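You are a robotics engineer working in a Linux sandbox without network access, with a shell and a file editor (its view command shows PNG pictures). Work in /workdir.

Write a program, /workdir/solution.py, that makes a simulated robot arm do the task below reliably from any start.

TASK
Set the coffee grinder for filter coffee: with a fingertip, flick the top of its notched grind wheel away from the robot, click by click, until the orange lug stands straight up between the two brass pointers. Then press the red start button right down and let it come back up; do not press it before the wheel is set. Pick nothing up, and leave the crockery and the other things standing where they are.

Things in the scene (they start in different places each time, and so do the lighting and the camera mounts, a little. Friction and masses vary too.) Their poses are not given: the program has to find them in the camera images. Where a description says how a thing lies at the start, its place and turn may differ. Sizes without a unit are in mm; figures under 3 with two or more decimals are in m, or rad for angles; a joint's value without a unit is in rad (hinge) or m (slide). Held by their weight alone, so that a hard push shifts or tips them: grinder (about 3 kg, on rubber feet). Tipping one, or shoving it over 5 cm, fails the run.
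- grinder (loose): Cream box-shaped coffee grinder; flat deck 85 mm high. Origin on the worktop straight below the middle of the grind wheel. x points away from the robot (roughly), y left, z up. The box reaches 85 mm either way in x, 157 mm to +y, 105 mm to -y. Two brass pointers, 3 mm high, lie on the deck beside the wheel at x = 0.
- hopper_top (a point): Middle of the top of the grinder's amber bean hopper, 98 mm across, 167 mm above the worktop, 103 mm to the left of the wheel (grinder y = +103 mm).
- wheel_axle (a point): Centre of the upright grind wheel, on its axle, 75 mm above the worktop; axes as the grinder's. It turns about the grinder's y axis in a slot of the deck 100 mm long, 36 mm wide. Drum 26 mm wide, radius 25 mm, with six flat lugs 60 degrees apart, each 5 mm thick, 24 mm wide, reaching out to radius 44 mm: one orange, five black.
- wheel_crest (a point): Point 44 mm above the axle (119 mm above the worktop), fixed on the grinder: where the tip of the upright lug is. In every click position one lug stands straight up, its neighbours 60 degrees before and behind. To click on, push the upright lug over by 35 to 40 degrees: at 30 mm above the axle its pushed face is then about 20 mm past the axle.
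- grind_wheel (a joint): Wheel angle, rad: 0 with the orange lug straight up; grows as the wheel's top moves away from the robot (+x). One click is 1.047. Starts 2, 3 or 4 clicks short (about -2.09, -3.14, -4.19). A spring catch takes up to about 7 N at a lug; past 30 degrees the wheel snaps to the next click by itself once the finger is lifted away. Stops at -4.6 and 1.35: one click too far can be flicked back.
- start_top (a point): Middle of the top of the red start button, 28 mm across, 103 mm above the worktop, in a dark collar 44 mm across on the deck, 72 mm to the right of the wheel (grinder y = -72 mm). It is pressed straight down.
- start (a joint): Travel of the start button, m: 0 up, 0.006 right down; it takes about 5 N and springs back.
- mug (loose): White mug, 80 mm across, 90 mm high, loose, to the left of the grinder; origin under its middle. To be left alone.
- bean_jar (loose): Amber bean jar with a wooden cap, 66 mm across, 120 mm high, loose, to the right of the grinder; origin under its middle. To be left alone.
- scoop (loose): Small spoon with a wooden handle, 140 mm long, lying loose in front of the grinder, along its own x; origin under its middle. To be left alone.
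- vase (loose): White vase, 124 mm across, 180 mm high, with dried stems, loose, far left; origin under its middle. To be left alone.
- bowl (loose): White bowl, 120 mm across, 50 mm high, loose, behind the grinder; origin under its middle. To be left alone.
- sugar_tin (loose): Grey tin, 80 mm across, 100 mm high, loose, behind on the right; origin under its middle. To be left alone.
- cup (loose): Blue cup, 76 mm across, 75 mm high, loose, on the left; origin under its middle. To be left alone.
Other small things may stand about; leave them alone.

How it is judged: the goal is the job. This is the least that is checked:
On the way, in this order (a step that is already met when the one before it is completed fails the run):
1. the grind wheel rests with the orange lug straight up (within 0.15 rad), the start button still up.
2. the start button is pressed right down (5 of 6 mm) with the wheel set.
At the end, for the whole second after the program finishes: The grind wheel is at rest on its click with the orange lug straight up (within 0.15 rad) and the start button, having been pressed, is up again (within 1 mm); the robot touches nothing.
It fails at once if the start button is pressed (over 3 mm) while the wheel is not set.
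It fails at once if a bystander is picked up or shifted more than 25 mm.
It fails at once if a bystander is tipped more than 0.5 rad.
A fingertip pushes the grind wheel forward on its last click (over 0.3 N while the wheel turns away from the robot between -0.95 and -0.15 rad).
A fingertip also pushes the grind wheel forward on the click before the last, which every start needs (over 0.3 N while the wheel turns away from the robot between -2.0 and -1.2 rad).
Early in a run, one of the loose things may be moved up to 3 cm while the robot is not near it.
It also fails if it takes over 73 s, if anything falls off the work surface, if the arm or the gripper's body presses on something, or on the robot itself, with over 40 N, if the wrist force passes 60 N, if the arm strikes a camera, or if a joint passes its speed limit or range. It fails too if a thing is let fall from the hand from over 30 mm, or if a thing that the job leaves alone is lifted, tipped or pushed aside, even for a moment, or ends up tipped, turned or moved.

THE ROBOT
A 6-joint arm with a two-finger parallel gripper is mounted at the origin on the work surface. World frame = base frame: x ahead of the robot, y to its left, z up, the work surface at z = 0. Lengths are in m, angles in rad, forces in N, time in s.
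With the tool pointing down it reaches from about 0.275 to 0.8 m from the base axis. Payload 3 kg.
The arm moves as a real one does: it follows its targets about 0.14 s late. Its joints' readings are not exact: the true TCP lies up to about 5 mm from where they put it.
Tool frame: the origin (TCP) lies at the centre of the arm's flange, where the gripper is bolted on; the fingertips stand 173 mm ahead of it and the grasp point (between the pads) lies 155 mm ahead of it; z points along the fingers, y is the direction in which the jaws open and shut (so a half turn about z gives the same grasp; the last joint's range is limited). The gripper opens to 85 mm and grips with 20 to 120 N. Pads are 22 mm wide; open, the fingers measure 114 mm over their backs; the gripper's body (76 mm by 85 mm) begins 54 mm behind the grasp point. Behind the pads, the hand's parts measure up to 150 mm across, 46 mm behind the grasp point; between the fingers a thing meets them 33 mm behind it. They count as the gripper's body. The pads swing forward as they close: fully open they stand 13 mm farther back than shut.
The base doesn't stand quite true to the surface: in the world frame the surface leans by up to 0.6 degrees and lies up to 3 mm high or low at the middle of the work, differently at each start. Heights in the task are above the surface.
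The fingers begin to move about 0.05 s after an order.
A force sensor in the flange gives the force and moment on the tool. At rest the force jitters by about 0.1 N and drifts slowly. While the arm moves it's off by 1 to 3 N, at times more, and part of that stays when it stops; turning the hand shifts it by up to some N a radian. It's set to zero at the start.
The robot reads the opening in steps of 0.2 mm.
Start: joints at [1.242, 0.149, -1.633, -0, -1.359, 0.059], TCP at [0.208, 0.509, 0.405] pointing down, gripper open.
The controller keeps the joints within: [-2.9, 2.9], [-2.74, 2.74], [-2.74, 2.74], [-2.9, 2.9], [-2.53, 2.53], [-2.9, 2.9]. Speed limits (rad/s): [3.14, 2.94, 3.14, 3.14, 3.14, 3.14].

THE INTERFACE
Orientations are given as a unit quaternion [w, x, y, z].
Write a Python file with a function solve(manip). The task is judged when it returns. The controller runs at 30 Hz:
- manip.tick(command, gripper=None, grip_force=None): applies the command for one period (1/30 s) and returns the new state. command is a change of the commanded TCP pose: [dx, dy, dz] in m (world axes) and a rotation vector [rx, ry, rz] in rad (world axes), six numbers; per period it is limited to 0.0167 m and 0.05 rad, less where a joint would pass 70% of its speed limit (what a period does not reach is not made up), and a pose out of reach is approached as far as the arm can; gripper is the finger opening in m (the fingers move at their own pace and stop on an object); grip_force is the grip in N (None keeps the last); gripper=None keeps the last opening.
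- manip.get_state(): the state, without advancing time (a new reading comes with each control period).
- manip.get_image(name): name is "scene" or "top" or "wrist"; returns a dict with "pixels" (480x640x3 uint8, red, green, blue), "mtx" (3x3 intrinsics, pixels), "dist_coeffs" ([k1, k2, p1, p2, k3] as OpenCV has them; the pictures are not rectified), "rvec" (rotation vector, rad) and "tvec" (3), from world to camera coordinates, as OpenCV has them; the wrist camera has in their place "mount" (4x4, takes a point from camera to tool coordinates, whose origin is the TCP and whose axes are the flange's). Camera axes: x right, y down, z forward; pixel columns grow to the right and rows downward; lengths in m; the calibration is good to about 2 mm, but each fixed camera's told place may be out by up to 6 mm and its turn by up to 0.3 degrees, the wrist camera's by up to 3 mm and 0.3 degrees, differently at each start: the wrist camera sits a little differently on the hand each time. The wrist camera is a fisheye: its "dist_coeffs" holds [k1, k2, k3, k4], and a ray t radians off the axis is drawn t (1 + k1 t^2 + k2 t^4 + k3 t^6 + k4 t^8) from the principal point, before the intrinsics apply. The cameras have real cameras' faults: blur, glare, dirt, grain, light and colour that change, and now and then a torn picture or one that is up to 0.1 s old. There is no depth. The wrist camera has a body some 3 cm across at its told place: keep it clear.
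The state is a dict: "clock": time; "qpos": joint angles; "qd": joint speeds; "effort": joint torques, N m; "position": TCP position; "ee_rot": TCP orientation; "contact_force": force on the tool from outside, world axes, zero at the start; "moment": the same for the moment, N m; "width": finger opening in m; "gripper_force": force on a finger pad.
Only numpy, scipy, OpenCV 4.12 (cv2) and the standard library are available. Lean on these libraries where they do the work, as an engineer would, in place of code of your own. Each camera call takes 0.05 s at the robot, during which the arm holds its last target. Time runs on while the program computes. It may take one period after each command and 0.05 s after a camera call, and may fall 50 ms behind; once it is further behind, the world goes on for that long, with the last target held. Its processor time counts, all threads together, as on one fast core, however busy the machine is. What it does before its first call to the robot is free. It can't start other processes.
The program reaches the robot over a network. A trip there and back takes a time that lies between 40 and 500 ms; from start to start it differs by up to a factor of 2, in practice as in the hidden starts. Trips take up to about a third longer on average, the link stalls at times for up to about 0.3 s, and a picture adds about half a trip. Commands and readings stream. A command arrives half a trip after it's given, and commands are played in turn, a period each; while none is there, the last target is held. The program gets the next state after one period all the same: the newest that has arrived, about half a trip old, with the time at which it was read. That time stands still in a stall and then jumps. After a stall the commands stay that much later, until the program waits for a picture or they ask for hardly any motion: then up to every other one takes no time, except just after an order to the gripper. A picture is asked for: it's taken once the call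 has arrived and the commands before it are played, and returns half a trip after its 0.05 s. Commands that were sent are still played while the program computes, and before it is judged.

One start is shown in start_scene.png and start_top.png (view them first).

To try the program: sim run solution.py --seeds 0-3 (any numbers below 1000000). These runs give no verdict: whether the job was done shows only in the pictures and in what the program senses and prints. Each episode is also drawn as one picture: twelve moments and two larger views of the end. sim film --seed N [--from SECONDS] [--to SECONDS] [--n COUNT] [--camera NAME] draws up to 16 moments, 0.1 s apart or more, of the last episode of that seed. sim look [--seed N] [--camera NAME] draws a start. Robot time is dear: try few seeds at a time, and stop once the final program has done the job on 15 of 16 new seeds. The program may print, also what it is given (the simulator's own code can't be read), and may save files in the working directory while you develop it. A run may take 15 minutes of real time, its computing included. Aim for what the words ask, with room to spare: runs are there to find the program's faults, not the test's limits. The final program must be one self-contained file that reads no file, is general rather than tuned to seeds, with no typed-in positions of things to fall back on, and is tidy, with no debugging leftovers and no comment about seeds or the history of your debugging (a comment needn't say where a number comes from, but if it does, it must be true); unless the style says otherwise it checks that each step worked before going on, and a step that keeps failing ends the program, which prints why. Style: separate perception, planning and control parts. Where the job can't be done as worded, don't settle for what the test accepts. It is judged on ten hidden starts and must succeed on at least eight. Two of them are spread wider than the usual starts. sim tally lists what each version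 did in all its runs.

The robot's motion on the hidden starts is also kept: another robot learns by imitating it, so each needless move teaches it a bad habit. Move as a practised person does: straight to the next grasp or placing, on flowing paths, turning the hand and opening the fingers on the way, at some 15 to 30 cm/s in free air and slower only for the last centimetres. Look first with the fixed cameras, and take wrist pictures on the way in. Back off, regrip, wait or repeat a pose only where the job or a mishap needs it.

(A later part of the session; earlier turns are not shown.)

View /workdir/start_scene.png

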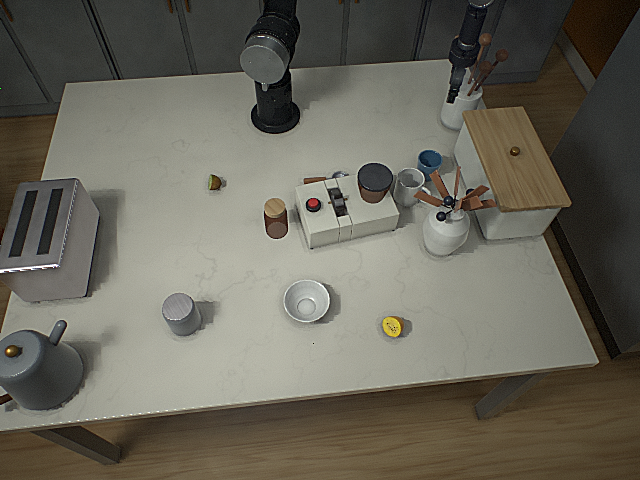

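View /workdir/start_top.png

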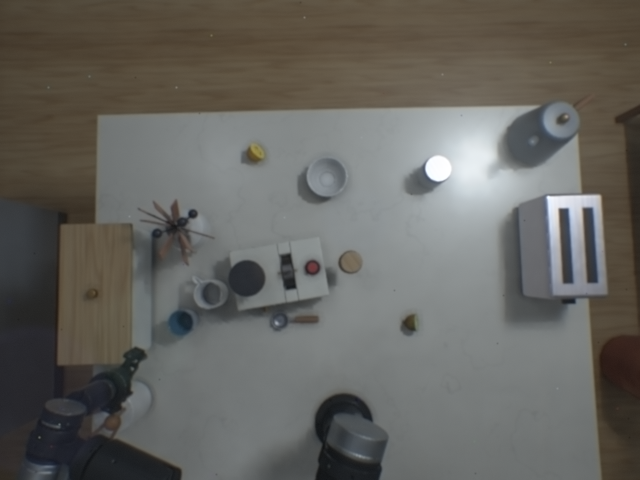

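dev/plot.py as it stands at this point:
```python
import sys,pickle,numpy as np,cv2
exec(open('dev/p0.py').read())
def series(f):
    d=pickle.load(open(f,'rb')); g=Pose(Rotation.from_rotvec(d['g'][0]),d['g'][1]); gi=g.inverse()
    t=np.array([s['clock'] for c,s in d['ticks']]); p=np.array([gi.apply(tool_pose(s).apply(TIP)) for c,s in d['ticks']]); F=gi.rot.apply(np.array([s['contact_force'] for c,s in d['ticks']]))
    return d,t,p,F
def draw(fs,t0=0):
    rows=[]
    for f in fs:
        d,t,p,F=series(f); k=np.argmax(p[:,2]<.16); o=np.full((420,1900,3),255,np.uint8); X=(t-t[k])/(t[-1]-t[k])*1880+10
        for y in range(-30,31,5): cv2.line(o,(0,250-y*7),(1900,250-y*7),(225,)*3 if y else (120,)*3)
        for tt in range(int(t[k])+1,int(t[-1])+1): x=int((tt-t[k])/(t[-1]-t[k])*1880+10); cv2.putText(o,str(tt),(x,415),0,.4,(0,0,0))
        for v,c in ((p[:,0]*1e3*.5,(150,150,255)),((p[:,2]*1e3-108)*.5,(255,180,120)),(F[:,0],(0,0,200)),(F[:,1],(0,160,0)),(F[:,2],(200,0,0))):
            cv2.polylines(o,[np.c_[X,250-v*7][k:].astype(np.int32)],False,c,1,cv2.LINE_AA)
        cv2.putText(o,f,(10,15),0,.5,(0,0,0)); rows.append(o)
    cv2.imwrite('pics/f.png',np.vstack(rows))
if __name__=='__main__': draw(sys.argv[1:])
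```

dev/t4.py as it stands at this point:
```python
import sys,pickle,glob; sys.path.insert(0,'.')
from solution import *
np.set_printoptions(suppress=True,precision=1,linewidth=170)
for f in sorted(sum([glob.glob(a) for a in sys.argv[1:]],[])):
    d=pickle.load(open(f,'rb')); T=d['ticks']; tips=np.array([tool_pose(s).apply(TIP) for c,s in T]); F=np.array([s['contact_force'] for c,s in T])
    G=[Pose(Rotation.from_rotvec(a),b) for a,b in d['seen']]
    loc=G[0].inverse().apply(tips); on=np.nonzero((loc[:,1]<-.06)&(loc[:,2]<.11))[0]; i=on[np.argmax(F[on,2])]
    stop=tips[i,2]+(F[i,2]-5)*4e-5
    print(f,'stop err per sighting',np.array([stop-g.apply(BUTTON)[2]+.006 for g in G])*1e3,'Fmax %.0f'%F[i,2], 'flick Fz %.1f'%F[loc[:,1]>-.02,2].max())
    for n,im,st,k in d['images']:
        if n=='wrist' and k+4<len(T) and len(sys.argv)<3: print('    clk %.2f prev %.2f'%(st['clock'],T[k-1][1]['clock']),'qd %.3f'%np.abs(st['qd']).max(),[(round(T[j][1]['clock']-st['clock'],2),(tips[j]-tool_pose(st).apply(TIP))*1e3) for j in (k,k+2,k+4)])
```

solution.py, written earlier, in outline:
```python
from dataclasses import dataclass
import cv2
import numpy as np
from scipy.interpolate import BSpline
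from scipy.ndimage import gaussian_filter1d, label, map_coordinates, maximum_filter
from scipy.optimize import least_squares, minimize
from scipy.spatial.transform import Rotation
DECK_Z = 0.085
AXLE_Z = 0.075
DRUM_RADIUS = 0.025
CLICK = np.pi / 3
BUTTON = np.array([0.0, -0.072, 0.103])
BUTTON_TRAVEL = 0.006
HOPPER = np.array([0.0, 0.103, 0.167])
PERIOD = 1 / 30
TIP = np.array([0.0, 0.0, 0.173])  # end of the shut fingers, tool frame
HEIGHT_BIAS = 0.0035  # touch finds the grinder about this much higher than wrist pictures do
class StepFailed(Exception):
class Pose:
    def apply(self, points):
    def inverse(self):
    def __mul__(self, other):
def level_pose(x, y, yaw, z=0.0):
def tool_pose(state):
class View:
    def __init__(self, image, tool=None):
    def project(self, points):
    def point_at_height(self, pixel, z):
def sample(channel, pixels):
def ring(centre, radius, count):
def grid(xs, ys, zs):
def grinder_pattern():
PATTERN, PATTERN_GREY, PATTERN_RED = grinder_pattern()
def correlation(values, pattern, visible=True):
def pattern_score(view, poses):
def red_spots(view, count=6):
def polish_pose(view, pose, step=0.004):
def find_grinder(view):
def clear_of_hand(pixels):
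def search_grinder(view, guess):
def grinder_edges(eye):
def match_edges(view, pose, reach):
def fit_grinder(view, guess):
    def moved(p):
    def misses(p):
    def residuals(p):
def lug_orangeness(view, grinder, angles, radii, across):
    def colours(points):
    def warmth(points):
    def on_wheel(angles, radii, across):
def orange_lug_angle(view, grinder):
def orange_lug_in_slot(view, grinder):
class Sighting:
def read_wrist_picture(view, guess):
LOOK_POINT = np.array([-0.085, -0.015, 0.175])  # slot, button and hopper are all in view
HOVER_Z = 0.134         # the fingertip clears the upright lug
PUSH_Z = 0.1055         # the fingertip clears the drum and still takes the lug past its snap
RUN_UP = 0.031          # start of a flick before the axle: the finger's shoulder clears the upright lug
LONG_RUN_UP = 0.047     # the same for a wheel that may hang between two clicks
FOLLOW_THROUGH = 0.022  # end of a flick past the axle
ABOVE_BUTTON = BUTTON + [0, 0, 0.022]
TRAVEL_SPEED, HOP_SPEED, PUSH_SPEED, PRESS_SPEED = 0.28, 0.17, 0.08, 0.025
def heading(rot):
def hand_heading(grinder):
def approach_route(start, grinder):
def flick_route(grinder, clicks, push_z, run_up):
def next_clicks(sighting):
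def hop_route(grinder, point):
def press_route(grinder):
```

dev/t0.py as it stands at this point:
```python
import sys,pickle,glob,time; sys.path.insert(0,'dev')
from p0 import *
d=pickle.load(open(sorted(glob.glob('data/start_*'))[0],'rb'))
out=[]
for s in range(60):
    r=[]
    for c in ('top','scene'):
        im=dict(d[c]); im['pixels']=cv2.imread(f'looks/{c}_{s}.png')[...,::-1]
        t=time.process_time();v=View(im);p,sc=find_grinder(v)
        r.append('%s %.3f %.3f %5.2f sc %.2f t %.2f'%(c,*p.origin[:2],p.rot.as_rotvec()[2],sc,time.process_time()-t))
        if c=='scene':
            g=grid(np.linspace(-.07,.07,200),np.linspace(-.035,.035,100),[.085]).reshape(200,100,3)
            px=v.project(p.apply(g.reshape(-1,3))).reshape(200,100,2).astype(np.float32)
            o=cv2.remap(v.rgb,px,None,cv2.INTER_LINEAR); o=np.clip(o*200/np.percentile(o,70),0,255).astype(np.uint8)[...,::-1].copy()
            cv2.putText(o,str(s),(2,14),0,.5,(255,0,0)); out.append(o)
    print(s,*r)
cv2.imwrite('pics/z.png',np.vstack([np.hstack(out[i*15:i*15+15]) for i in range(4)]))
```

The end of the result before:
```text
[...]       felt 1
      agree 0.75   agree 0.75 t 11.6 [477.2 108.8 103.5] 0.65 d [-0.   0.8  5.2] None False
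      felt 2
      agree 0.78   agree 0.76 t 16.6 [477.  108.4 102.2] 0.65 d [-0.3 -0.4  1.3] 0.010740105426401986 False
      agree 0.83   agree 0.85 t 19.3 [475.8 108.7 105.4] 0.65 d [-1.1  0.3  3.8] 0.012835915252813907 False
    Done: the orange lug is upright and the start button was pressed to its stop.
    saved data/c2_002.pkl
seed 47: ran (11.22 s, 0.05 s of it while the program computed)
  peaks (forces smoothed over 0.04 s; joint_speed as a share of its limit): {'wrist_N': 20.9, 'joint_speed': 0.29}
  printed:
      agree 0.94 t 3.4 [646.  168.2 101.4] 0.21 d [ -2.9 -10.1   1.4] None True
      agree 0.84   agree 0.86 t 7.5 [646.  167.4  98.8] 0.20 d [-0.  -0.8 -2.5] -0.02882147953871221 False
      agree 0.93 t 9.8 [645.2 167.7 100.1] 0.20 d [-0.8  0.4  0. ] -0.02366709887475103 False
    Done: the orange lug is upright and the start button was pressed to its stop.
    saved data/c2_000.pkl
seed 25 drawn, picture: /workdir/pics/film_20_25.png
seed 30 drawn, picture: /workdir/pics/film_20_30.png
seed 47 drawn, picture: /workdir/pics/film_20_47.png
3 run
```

```bash
cd /workdir; python dev/plot.py data/c2_002.pkl data/c1_000.pkl; sim film --seed 30 --from 3.2 --to 6.5 --n 16 --camera wrist; python dev/t4.py 'data/c2*' x
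```

View /workdir/pics/f.png

```text
picture: /workdir/pics/part_0_30.png
data/c2_000.pkl stop err per sighting [1.6 2.9 2.9] Fmax 21 flick Fz 1.2
data/c2_001.pkl stop err per sighting [0.8 1.4 0.5] Fmax 15 flick Fz 2.8
data/c2_002.pkl stop err per sighting [ 5.5  6.   3.4  2.8 -1. ] Fmax 23 flick Fz 50.2
```

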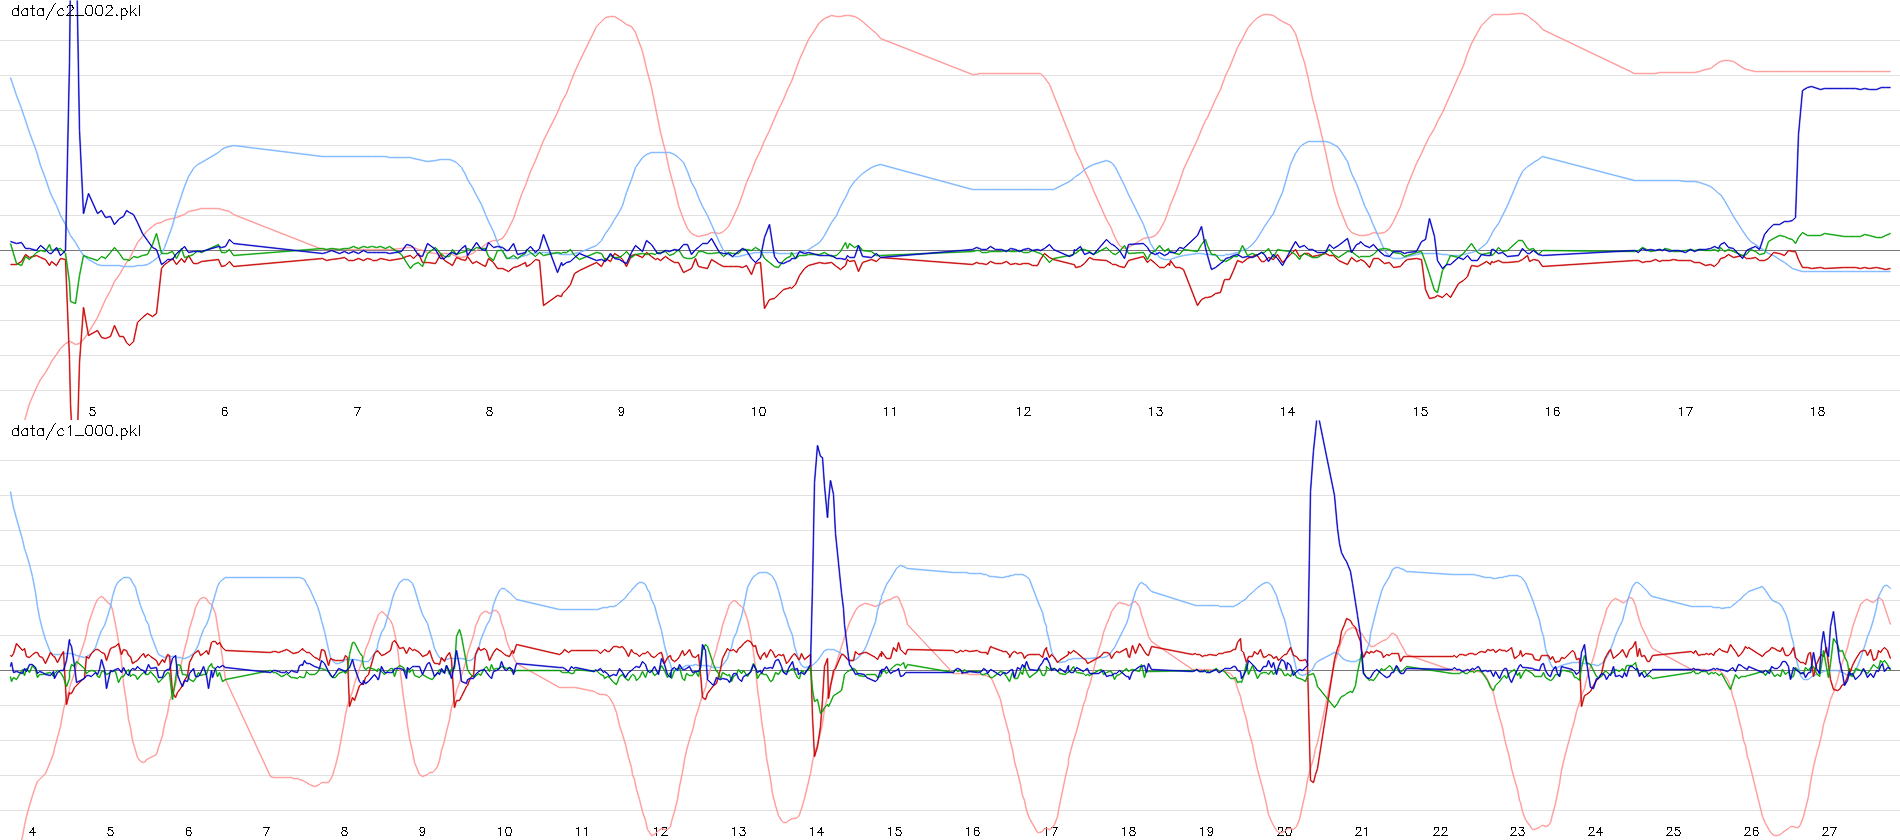

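View /workdir/pics/part_0_30.png

```bash
cd /workdir; cat > dev/t7.py <<'E'
import sys,pickle,glob; sys.path.insert(0,'.')
from solution import *
np.set_printoptions(suppress=True,precision=1,linewidth=170)
rows=[]
for f,js in (('data/c2_002.pkl',(1,3)),('data/c1_000.pkl',(1,3))):
  d=pickle.load(open(f,'rb')); row=[]
  for j in js:
    n,im,st,k=d['images'][j]; v=View(im,tool_pose(st)); a,b=d['seen'][j-1]; q=fit_grinder(v,Pose(Rotation.from_rotvec(a),b-[0,0,.0035]))[0]; print(np.degrees(q.rot.as_rotvec()),np.degrees(tool_pose(st).rot.as_euler('xyz')))
    o=cv2.resize(im['pixels'][:340,200:560,::-1],None,fx=2.5,fy=2.5,interpolation=cv2.INTER_CUBIC); o=np.clip(o*(200/np.percentile(o,80)),0,255).astype(np.uint8)
    for P,c in ((v.project(q.apply(np.vstack([grinder_edges(q.inverse().apply(v.camera.origin))[0],ring(BUTTON,.014,20),grid([-.0025,.0025],[-.012,.012],[.119])]))),(0,255,0)),(match_edges(v,q,3)[1],(0,0,255))):
        for px in P: cv2.circle(o,tuple(np.round((px-[200,0]+.5)*2.5-.5).astype(int)),1,c,-1)
    row.append(o)
  rows.append(np.hstack(row))
cv2.imwrite('pics/z.png',np.vstack(rows))
d=pickle.load(open('data/c2_002.pkl','rb')); g=Pose(Rotation.from_rotvec(d['seen'][0][0]),d['seen'][0][1])
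for c,s in d['ticks']:
    if 4.6<s['clock']<5.3: print('%.2f'%s['clock'],g.inverse().apply(tool_pose(s).apply(TIP))*1e3,g.rot.inv().apply(s['contact_force']))
E
python dev/t7.py
```

View /workdir/pics/z.png

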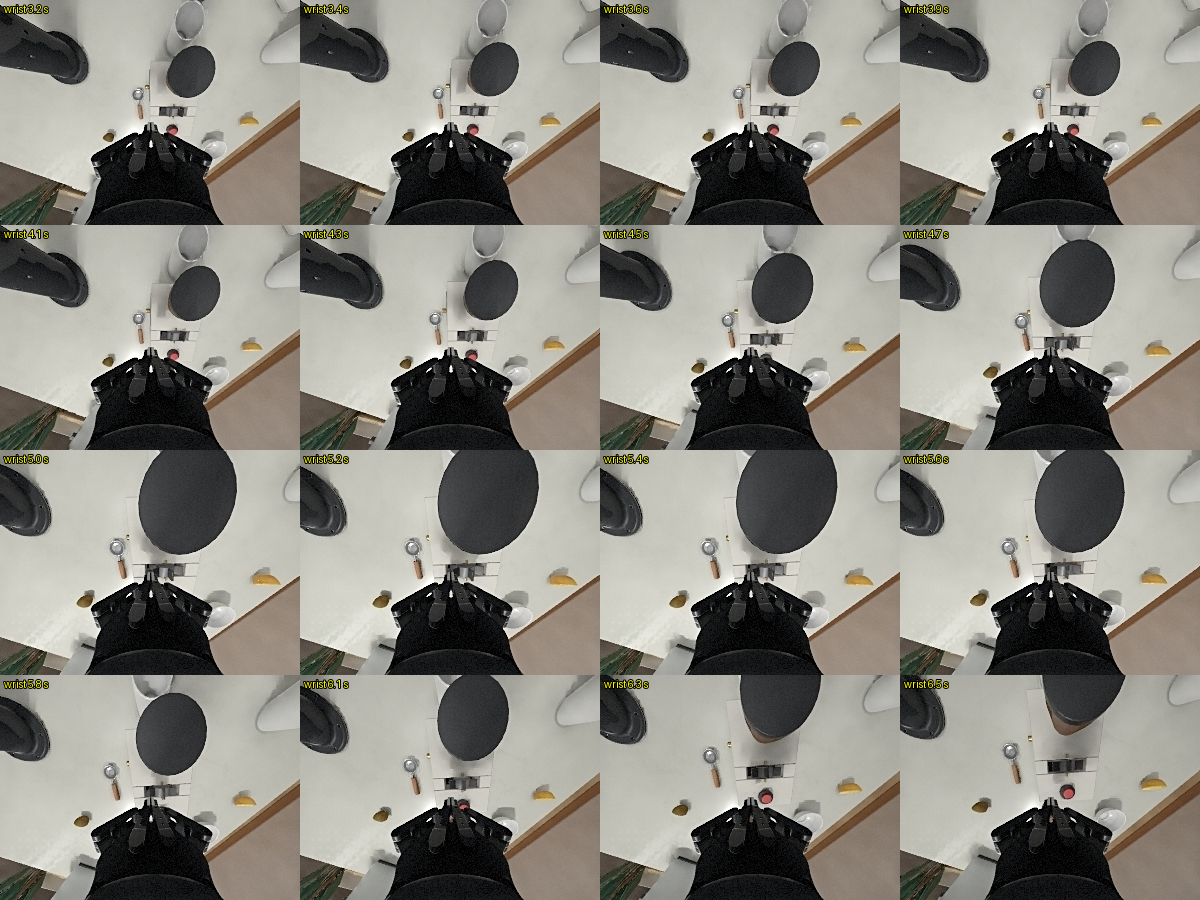

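```text
[-0.3  0.2 33.8] [180.    0.  125.3]
[-0.1  0.2 37.1] [-180.     0.   127.4]
[-0.2  0.3  4. ] [-180.     0.    96.3]
[-0.3  0.2  4. ] [180.   -0.   93.1]
4.61 [-39.3  -3.8 136. ] [-0.8 -0.3 -0. ]
4.64 [-36.9  -3.3 132.2] [-1.  -0.1  0.7]
4.67 [-35.   -2.9 128.4] [-1.4 -0.2  0.1]
4.71 [-33.   -2.8 125.1] [-2.2  0.7 -0.5]
4.72 [-31.9  -2.8 123.6] [-1.7 -0.  -0.5]
4.76 [-29.9  -2.8 120.7] [-2.3  0.1  0.3]
4.79 [-28.1  -2.8 117.9] [-1.2  0.2 -0.8]
4.83 [-26.7  -2.6 115.3] [-1.3 -0.5 -0.1]
4.86 [-26.   -2.3 112.8] [-15.6  -4.7  26.7]
4.87 [-26.1  -2.2 112.2] [-22.   -7.4  39.3]
4.90 [-27.   -2.  110.1] [-36.2  -7.6  50.1]
4.93 [-26.8  -1.6 108.2] [-16.   -3.6  17. ]
4.97 [-25.6  -1.  106.6] [-8.3 -0.8  5.2]
5.00 [-23.6  -0.7 105.2] [-12.2  -1.    8. ]
5.07 [-19.3  -0.3 103.9] [-11.4  -1.6   5.1]
5.10 [-16.8  -0.2 103.7] [-12.6  -0.9   5.7]
5.13 [-14.2  -0.1 103.6] [-12.7  -1.2   4.6]
5.17 [-11.5  -0.1 103.5] [-12.4  -0.3   4.8]
5.20 [ -9.1  -0.2 103.5] [-10.8   0.4   3.7]
5.23 [ -6.9  -0.2 103.5] [-12.3  -0.5   4.5]
5.27 [ -4.9  -0.2 103.4] [-12.4  -1.4   4.8]
5.29 [ -3.4  -0.2 103.4] [-13.2  -1.3   5.6]
```

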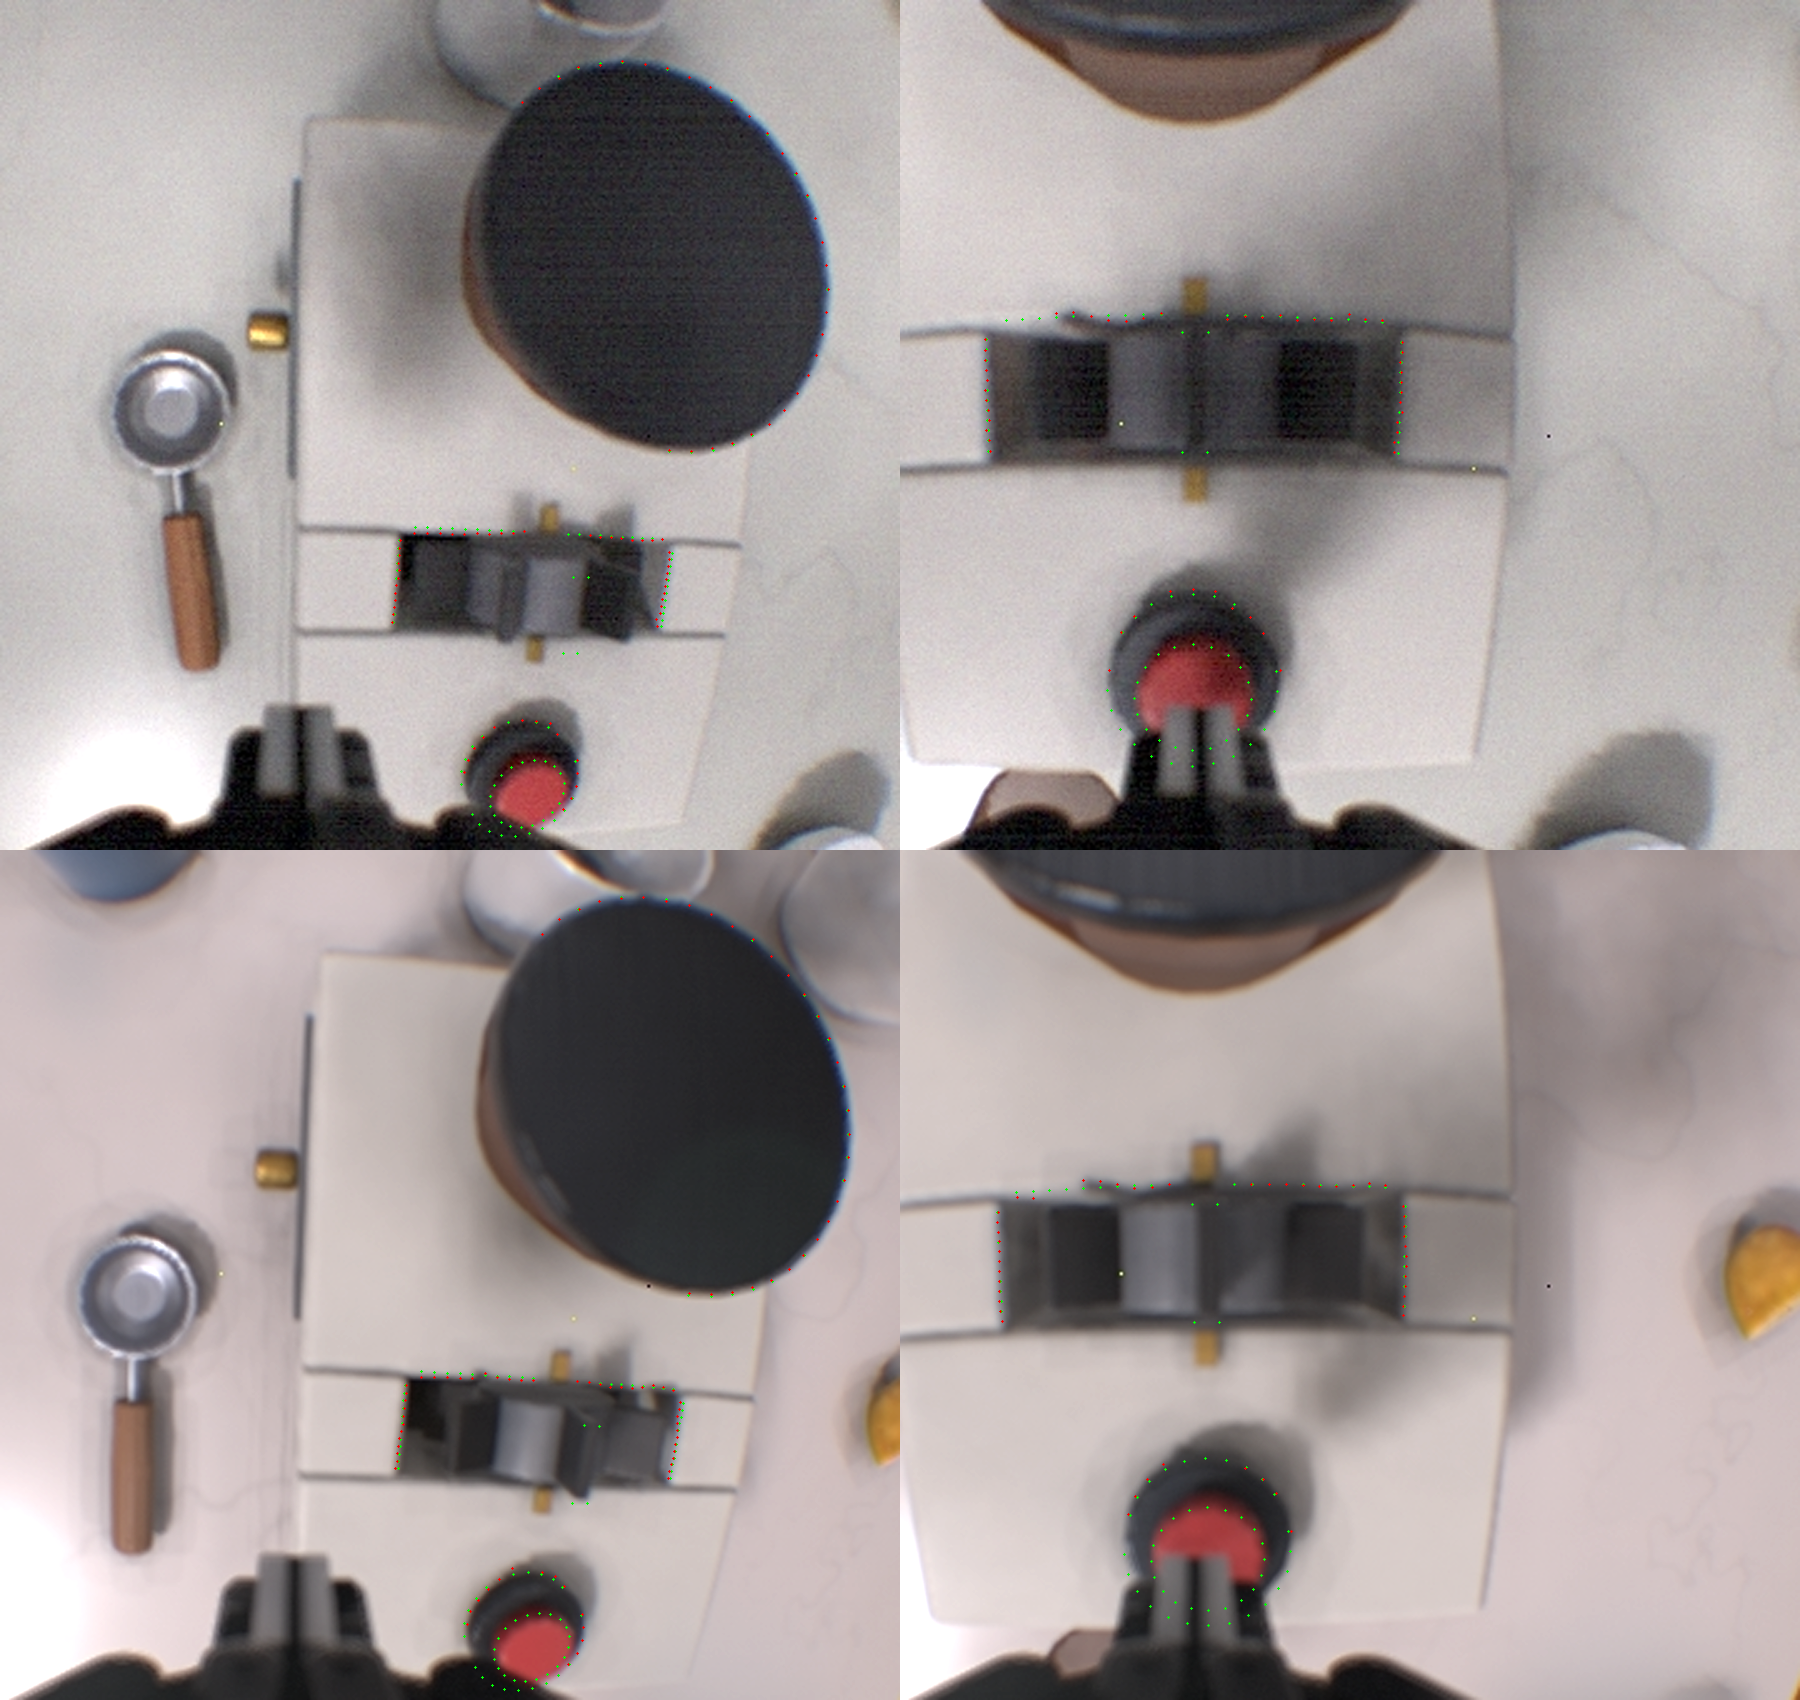

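```bash
cd /workdir; for s in $(seq 60 119); do p=$(sim look --seed $s --camera scene | awk '{print $2}'); mv $p looks/scene_$s.png; done
cat > dev/t8.py <<'E'
import sys,pickle,glob; sys.path.insert(0,'.')
from solution import *
d=pickle.load(open(sorted(glob.glob('data/start_*'))[0],'rb')); out=[]
for s in range(120):
    im=dict(d['scene']); im['pixels']=cv2.imread(f'looks/scene_{s}.png')[...,::-1]; v=View(im);p,sc=find_grinder(v)
    if sc<.84: print(s,sc)
    g=grid(np.linspace(-.06,.06,216),np.linspace(-.033,.033,120),[.085]); px=v.project(p.apply(g)).reshape(216,120,2).astype(np.float32)
    o=cv2.remap(v.rgb,px,None,cv2.INTER_CUBIC); lo=np.percentile(o,2); o=(255*np.clip((o-lo)/(np.percentile(o,70)-lo),0,1)**.6).astype(np.uint8)[...,::-1].copy()
    cv2.putText(o,str(s),(2,14),0,.5,(255,0,0)); out.append(o)
cv2.imwrite('pics/z.png',np.vstack([np.hstack(out[i*15:i*15+15]) for i in range(8)]))
E
python dev/t8.py; sim film --seed 30 --from 4.7 --to 5.7 --n 4 --camera wrist
```

View /workdir/pics/z.png

```text
54 0.8373456999302296
66 0.8293280904406697
picture: /workdir/pics/part_1_30.png
```

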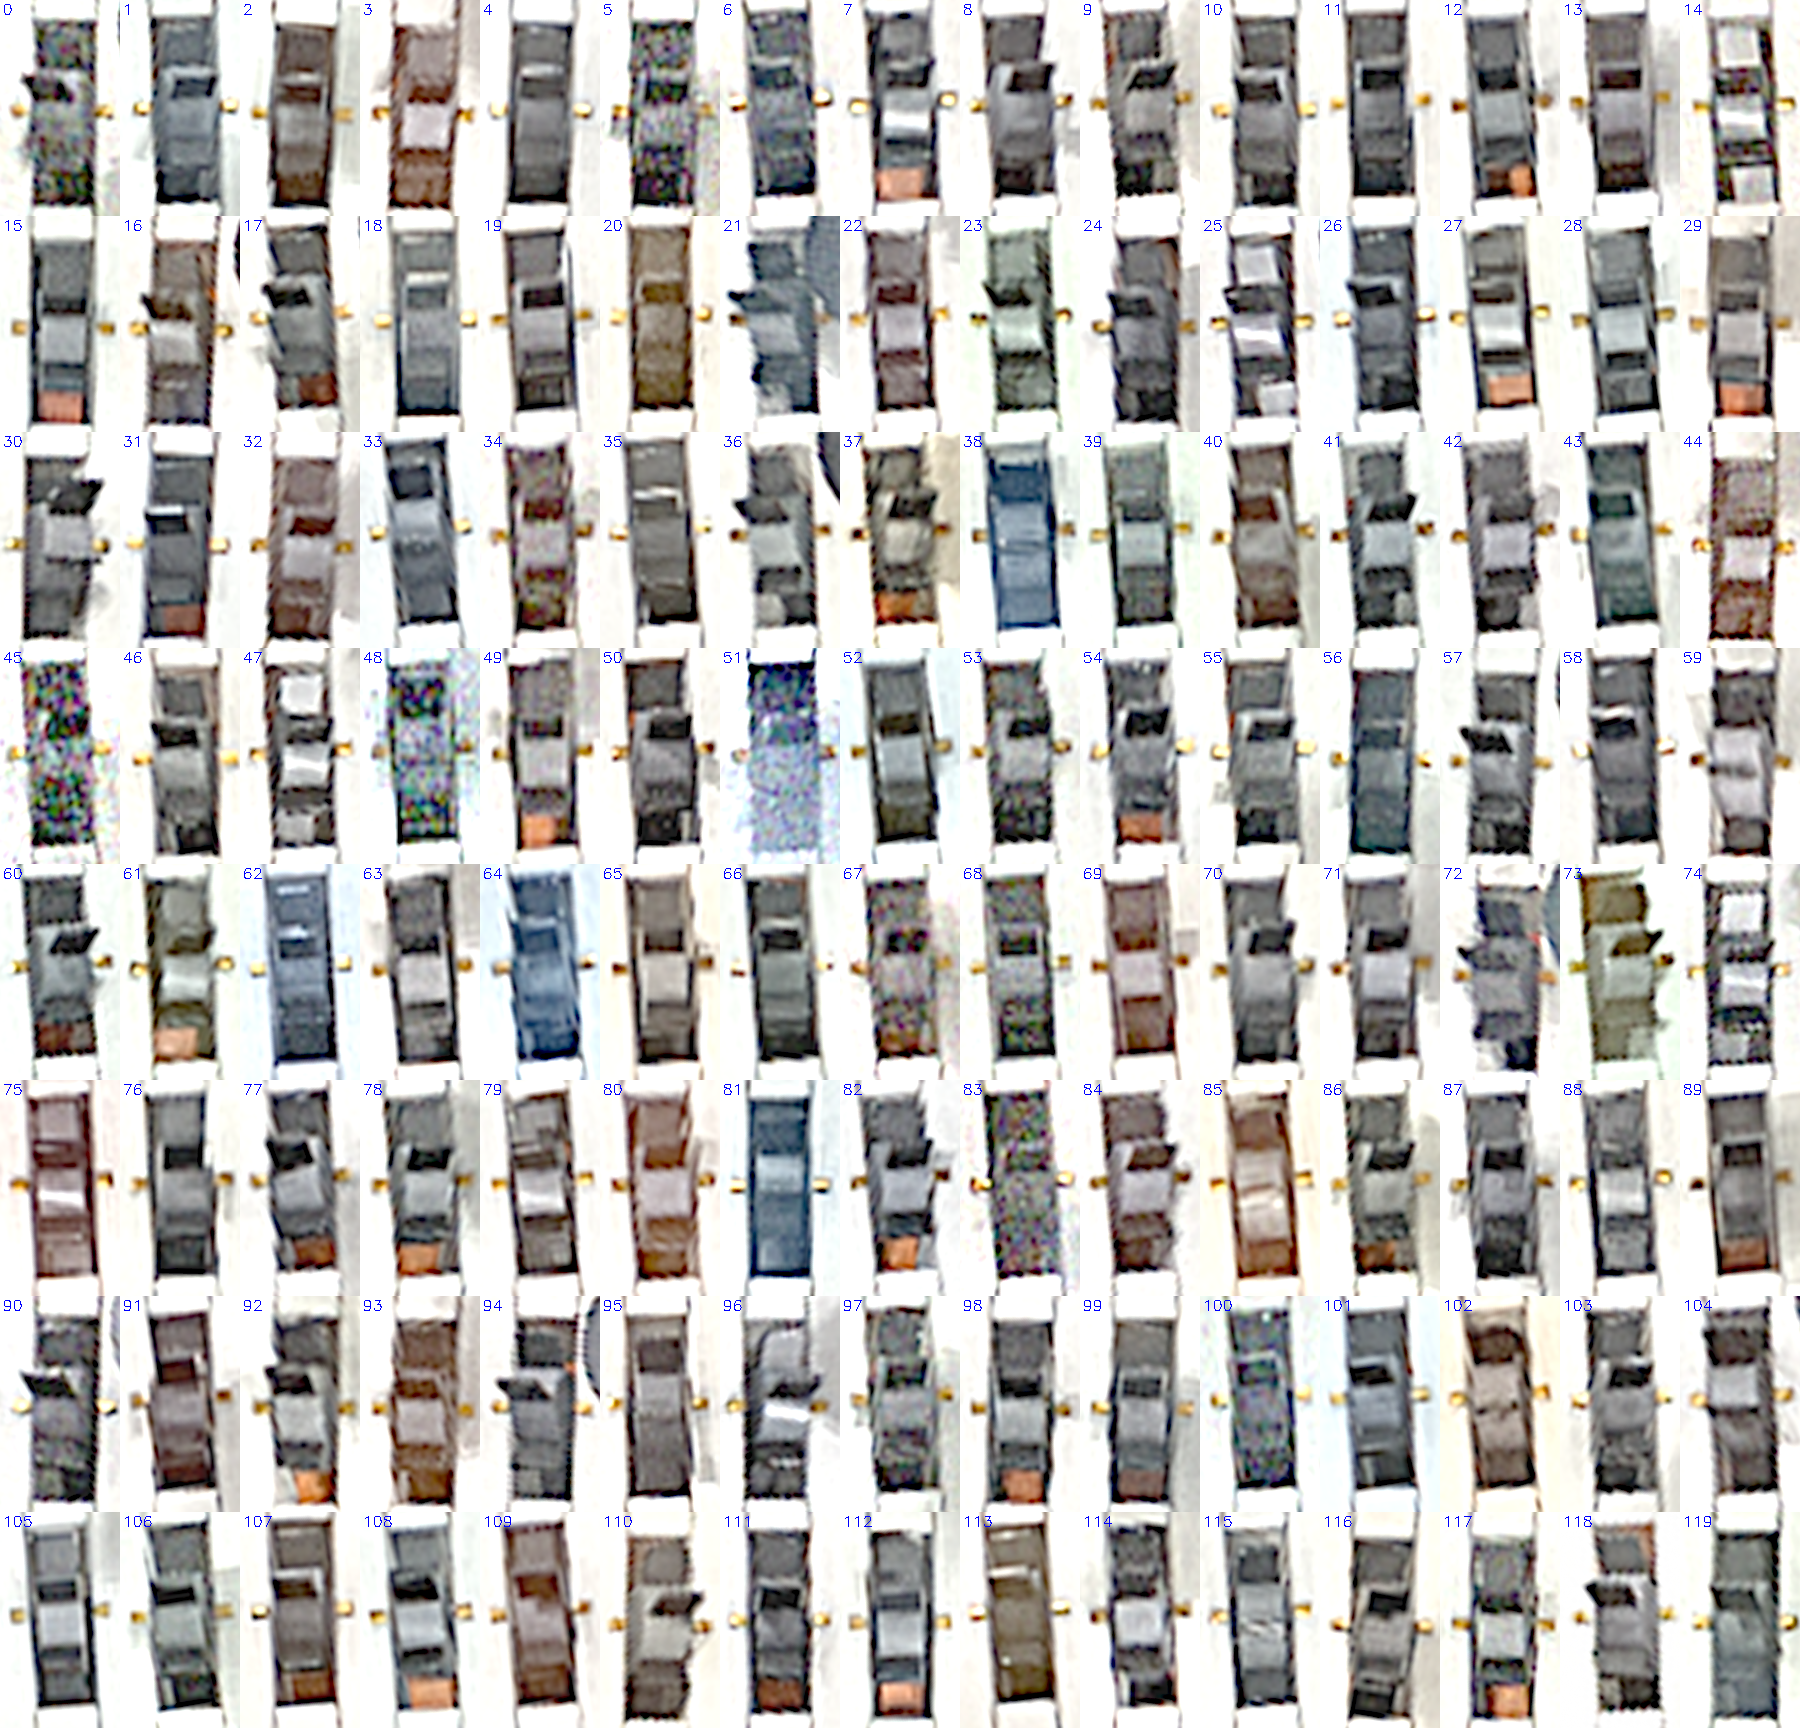

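```bash
cd /workdir; cat solution.py dev/rec.py > dev/e3.py; cat >> dev/e3.py <<'E'
def solve(m):
    m=Rec(m); arm=Arm(m); g=approach(arm,locate_grinder(m)).grinder
    arm.follow(hop_route(g,[-.031,0,HOVER_Z]),hand_heading(g)); arm.wrist_view()
    arm.follow(hop_route(g,ABOVE_BUTTON)); arm.wrist_view()
    arm.follow(hop_route(g,[-.045,-.04,.12])+[(g.apply([-.045,-.04,.096]),.1),(g.apply([-.045,-.04,.089]),.03)]); free=arm.forces[-1]
    ok=arm.push_down(free,5,g.origin[2]+.075); z=arm.tips[-1][2]-g.apply([-.045,-.04,.085])[2]
    print(ok,z,arm.forces[-1][2]-free[2],g.origin); m.save('e3',g=(g.rot.as_rotvec(),g.origin),truth=arm.tips[-1])
E
sim run dev/e3.py --seeds 33,38,48,59,81,85,102,104 | grep -v drawn
python - <<'E'
import cv2,numpy as np,pickle,glob
rows=[]
for f in sorted(glob.glob('data/e3_*')):
    d=pickle.load(open(f,'rb')); W=[i[1]['pixels'][...,::-1] for i in d['images'] if i[0]=='wrist']
    o=np.hstack([W[0][170:290,340:490],W[1][180:300,280:440],W[2][110:230,230:410]]).astype(float); o=(255*np.clip(o/np.percentile(o,80),0,1)**.7).astype(np.uint8); rows.append(cv2.resize(o,None,fx=2,fy=2,interpolation=cv2.INTER_CUBIC))
cv2.imwrite('pics/z.png',np.hstack([np.vstack(rows[:4]),np.vstack(rows[4:])]))
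E
```

View /workdir/pics/z.png

```text
seed 33: ran (11.44 s)
  peaks (forces smoothed over 0.04 s; joint_speed as a share of its limit): {'wrist_N': 22.29, 'joint_speed': 0.21}
  printed:
    True -0.002608628001894042 7.6374135736051105 [0.56164032 0.07326454 0.00290876]
    saved data/e3_002.pkl
seed 38: ran (11.38 s)
  peaks (forces smoothed over 0.04 s; joint_speed as a share of its limit): {'wrist_N': 22.22, 'joint_speed': 0.29}
  printed:
    True -0.0042663820296090366 6.084619803515564 [ 0.63165854 -0.06074462  0.00699992]
    saved data/e3_001.pkl
seed 48: ran (10.87 s, 0.07 s of it while the program computed)
  peaks (forces smoothed over 0.04 s; joint_speed as a share of its limit): {'wrist_N': 29.87, 'joint_speed': 0.3}
  printed:
    True -0.0022863103791815748 6.035167010120572 [0.5308543  0.04285346 0.0012107 ]
    saved data/e3_000.pkl
seed 59: ran (10.65 s)
  peaks (forces smoothed over 0.04 s; joint_speed as a share of its limit): {'wrist_N': 35.68, 'joint_speed': 0.24}
  printed:
    True -0.0010722178776918084 7.203735692094016 [0.44185595 0.01780938 0.00363467]
    saved data/e3_003.pkl
seed 81: ran (10.83 s)
  peaks (forces smoothed over 0.04 s; joint_speed as a share of its limit): {'wrist_N': 25.65, 'joint_speed': 0.3}
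  printed:
    True -0.006333595780168996 7.364331929356757 [0.58045157 0.02852095 0.0097077 ]
    saved data/e3_006.pkl
seed 85: ran (10.17 s)
  peaks (forces smoothed over 0.04 s; joint_speed as a share of its limit): {'wrist_N': 34.48, 'joint_speed': 0.24}
  printed:
    True -0.0021543248173515467 8.851759737507 [0.47644488 0.00873734 0.00345789]
    saved data/e3_005.pkl
seed 102: ran (10.59 s)
  peaks (forces smoothed over 0.04 s; joint_speed as a share of its limit): {'wrist_N': 31.64, 'joint_speed': 0.21}
  printed:
    True -0.002070134325619491 6.840465278407302 [0.51951896 0.05815989 0.00124419]
    saved data/e3_004.pkl
seed 104: ran (10.5 s)
  peaks (forces smoothed over 0.04 s; joint_speed as a share of its limit): {'wrist_N': 34.74, 'joint_speed': 0.23}
  printed:
    True -0.005611238784448774 6.703741372530938 [0.47856962 0.01510866 0.00613371]
    saved data/e3_007.pkl
8 run
```

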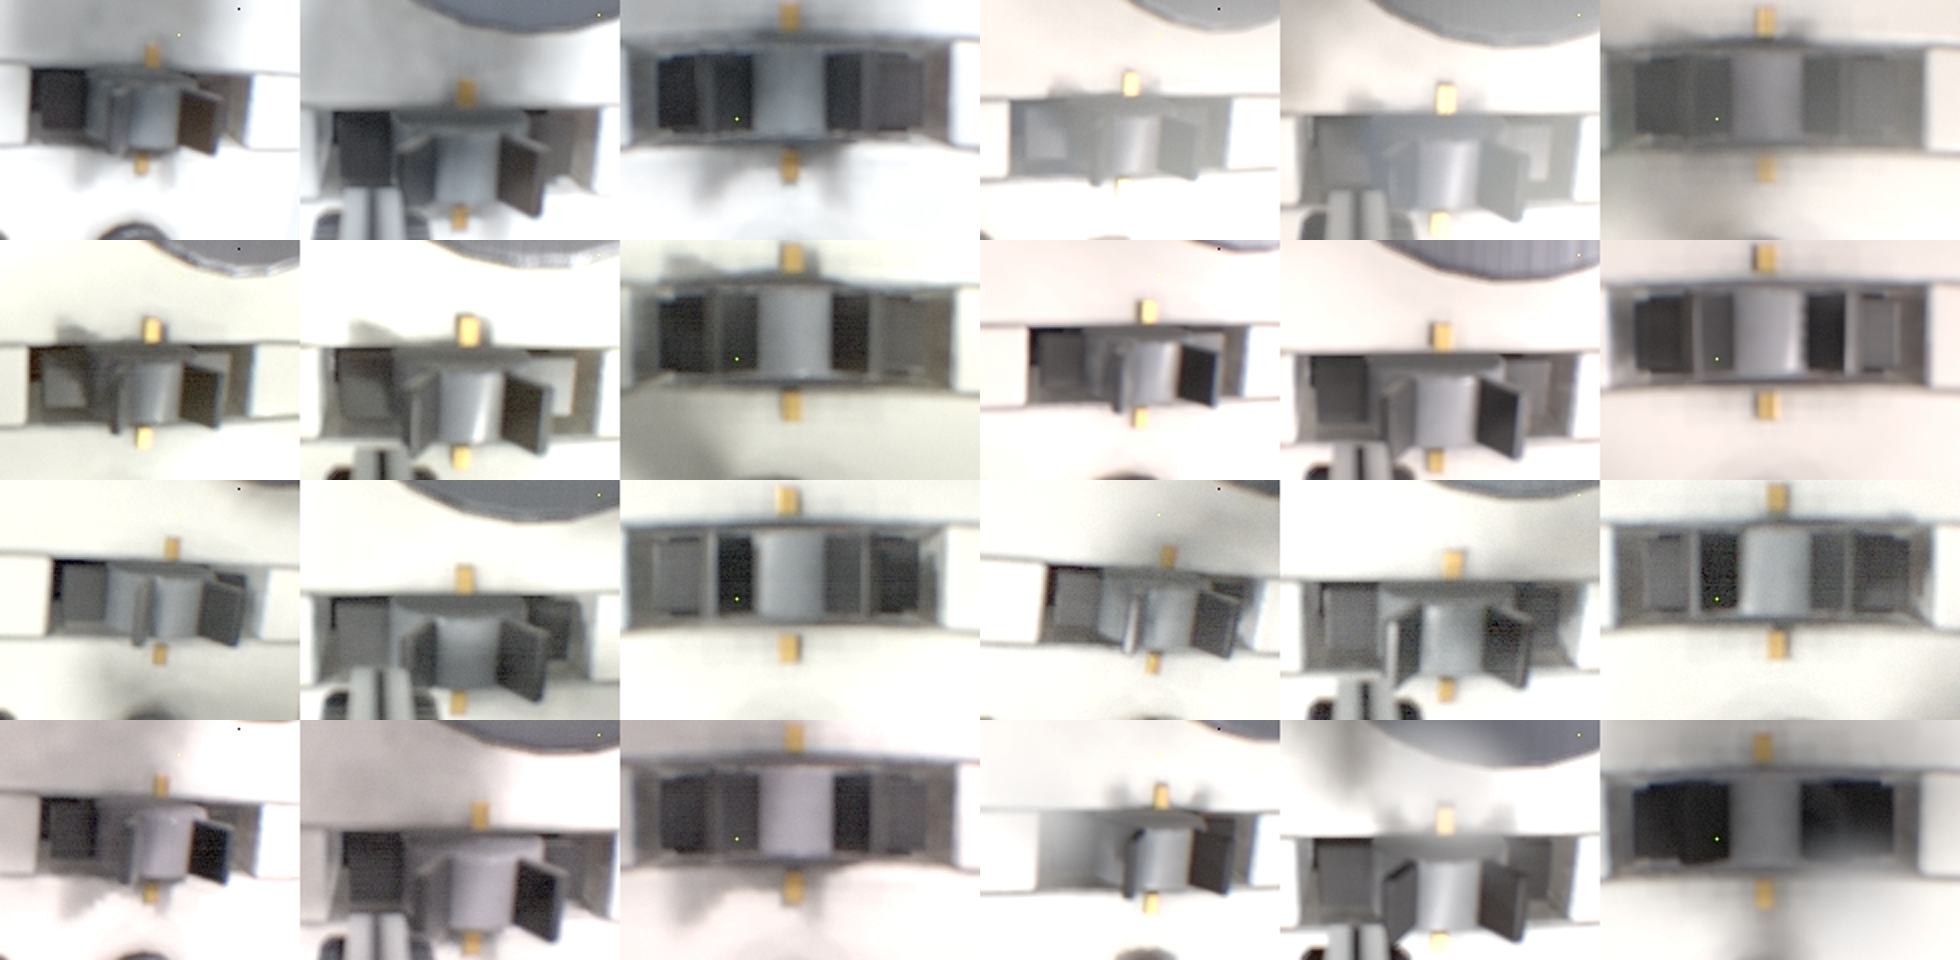

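```bash
cd /workdir; cat solution.py dev/rec.py > dev/e4.py; cat >> dev/e4.py <<'E'
def solve(m):
    m=Rec(m); arm=Arm(m); s=approach(arm,locate_grinder(m)); g=s.grinder; s=set_wheel(arm,s)
    for name,p in (('button',BUTTON),('deck',[-.045,-.04,.085]),('deck2',[.045,-.072,.085]),('lug',[0,0,.119])):
        p=np.array(p); arm.follow(hop_route(g,[p[0],p[1],.135])+[(g.apply(p+[0,0,.012]),.1),(g.apply(p+[0,0,.005]),.03)]); arm.hold(.5); free=arm.forces[-1]; k=len(arm.tips)
        ok=arm.push_down(free,8 if name=='button' else 3,g.apply(p)[2]-.015); print(name,ok,'%.1f'%((arm.tips[-1][2]-g.apply(p)[2])*1e3),np.round(arm.forces[-1]-free,1))
        arm.rise(.135-p[2]+.005)
    m.save('e4',g=(g.rot.as_rotvec(),g.origin))
E
sim run dev/e4.py --seeds 2,47 | grep -v drawn
```

```text
seed 2: ran (26.51 s)
  peaks (forces smoothed over 0.04 s; joint_speed as a share of its limit): {'wrist_N': 24.3, 'joint_speed': 0.3}
  printed:
    button True -6.3 [-1.6  0.7  8.9]
    deck True -4.3 [-1.1 -0.3  5.5]
    deck2 True -4.1 [-0.7 -0.4  4. ]
    lug True -3.9 [0.1 0.4 3.4]
    saved data/e4_000.pkl
seed 47: ran (25.23 s, 0.05 s of it while the program computed)
  peaks (forces smoothed over 0.04 s; joint_speed as a share of its limit): {'wrist_N': 18.86, 'joint_speed': 0.29}
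  printed:
    button True -4.8 [-2.3  0.3  8.1]
    deck True -2.6 [-1.5 -1.3  9.7]
    deck2 True -2.9 [-1.7 -0.2  7. ]
    lug True -2.7 [-1.9 -0.5  5.9]
    saved data/e4_001.pkl
2 run
```

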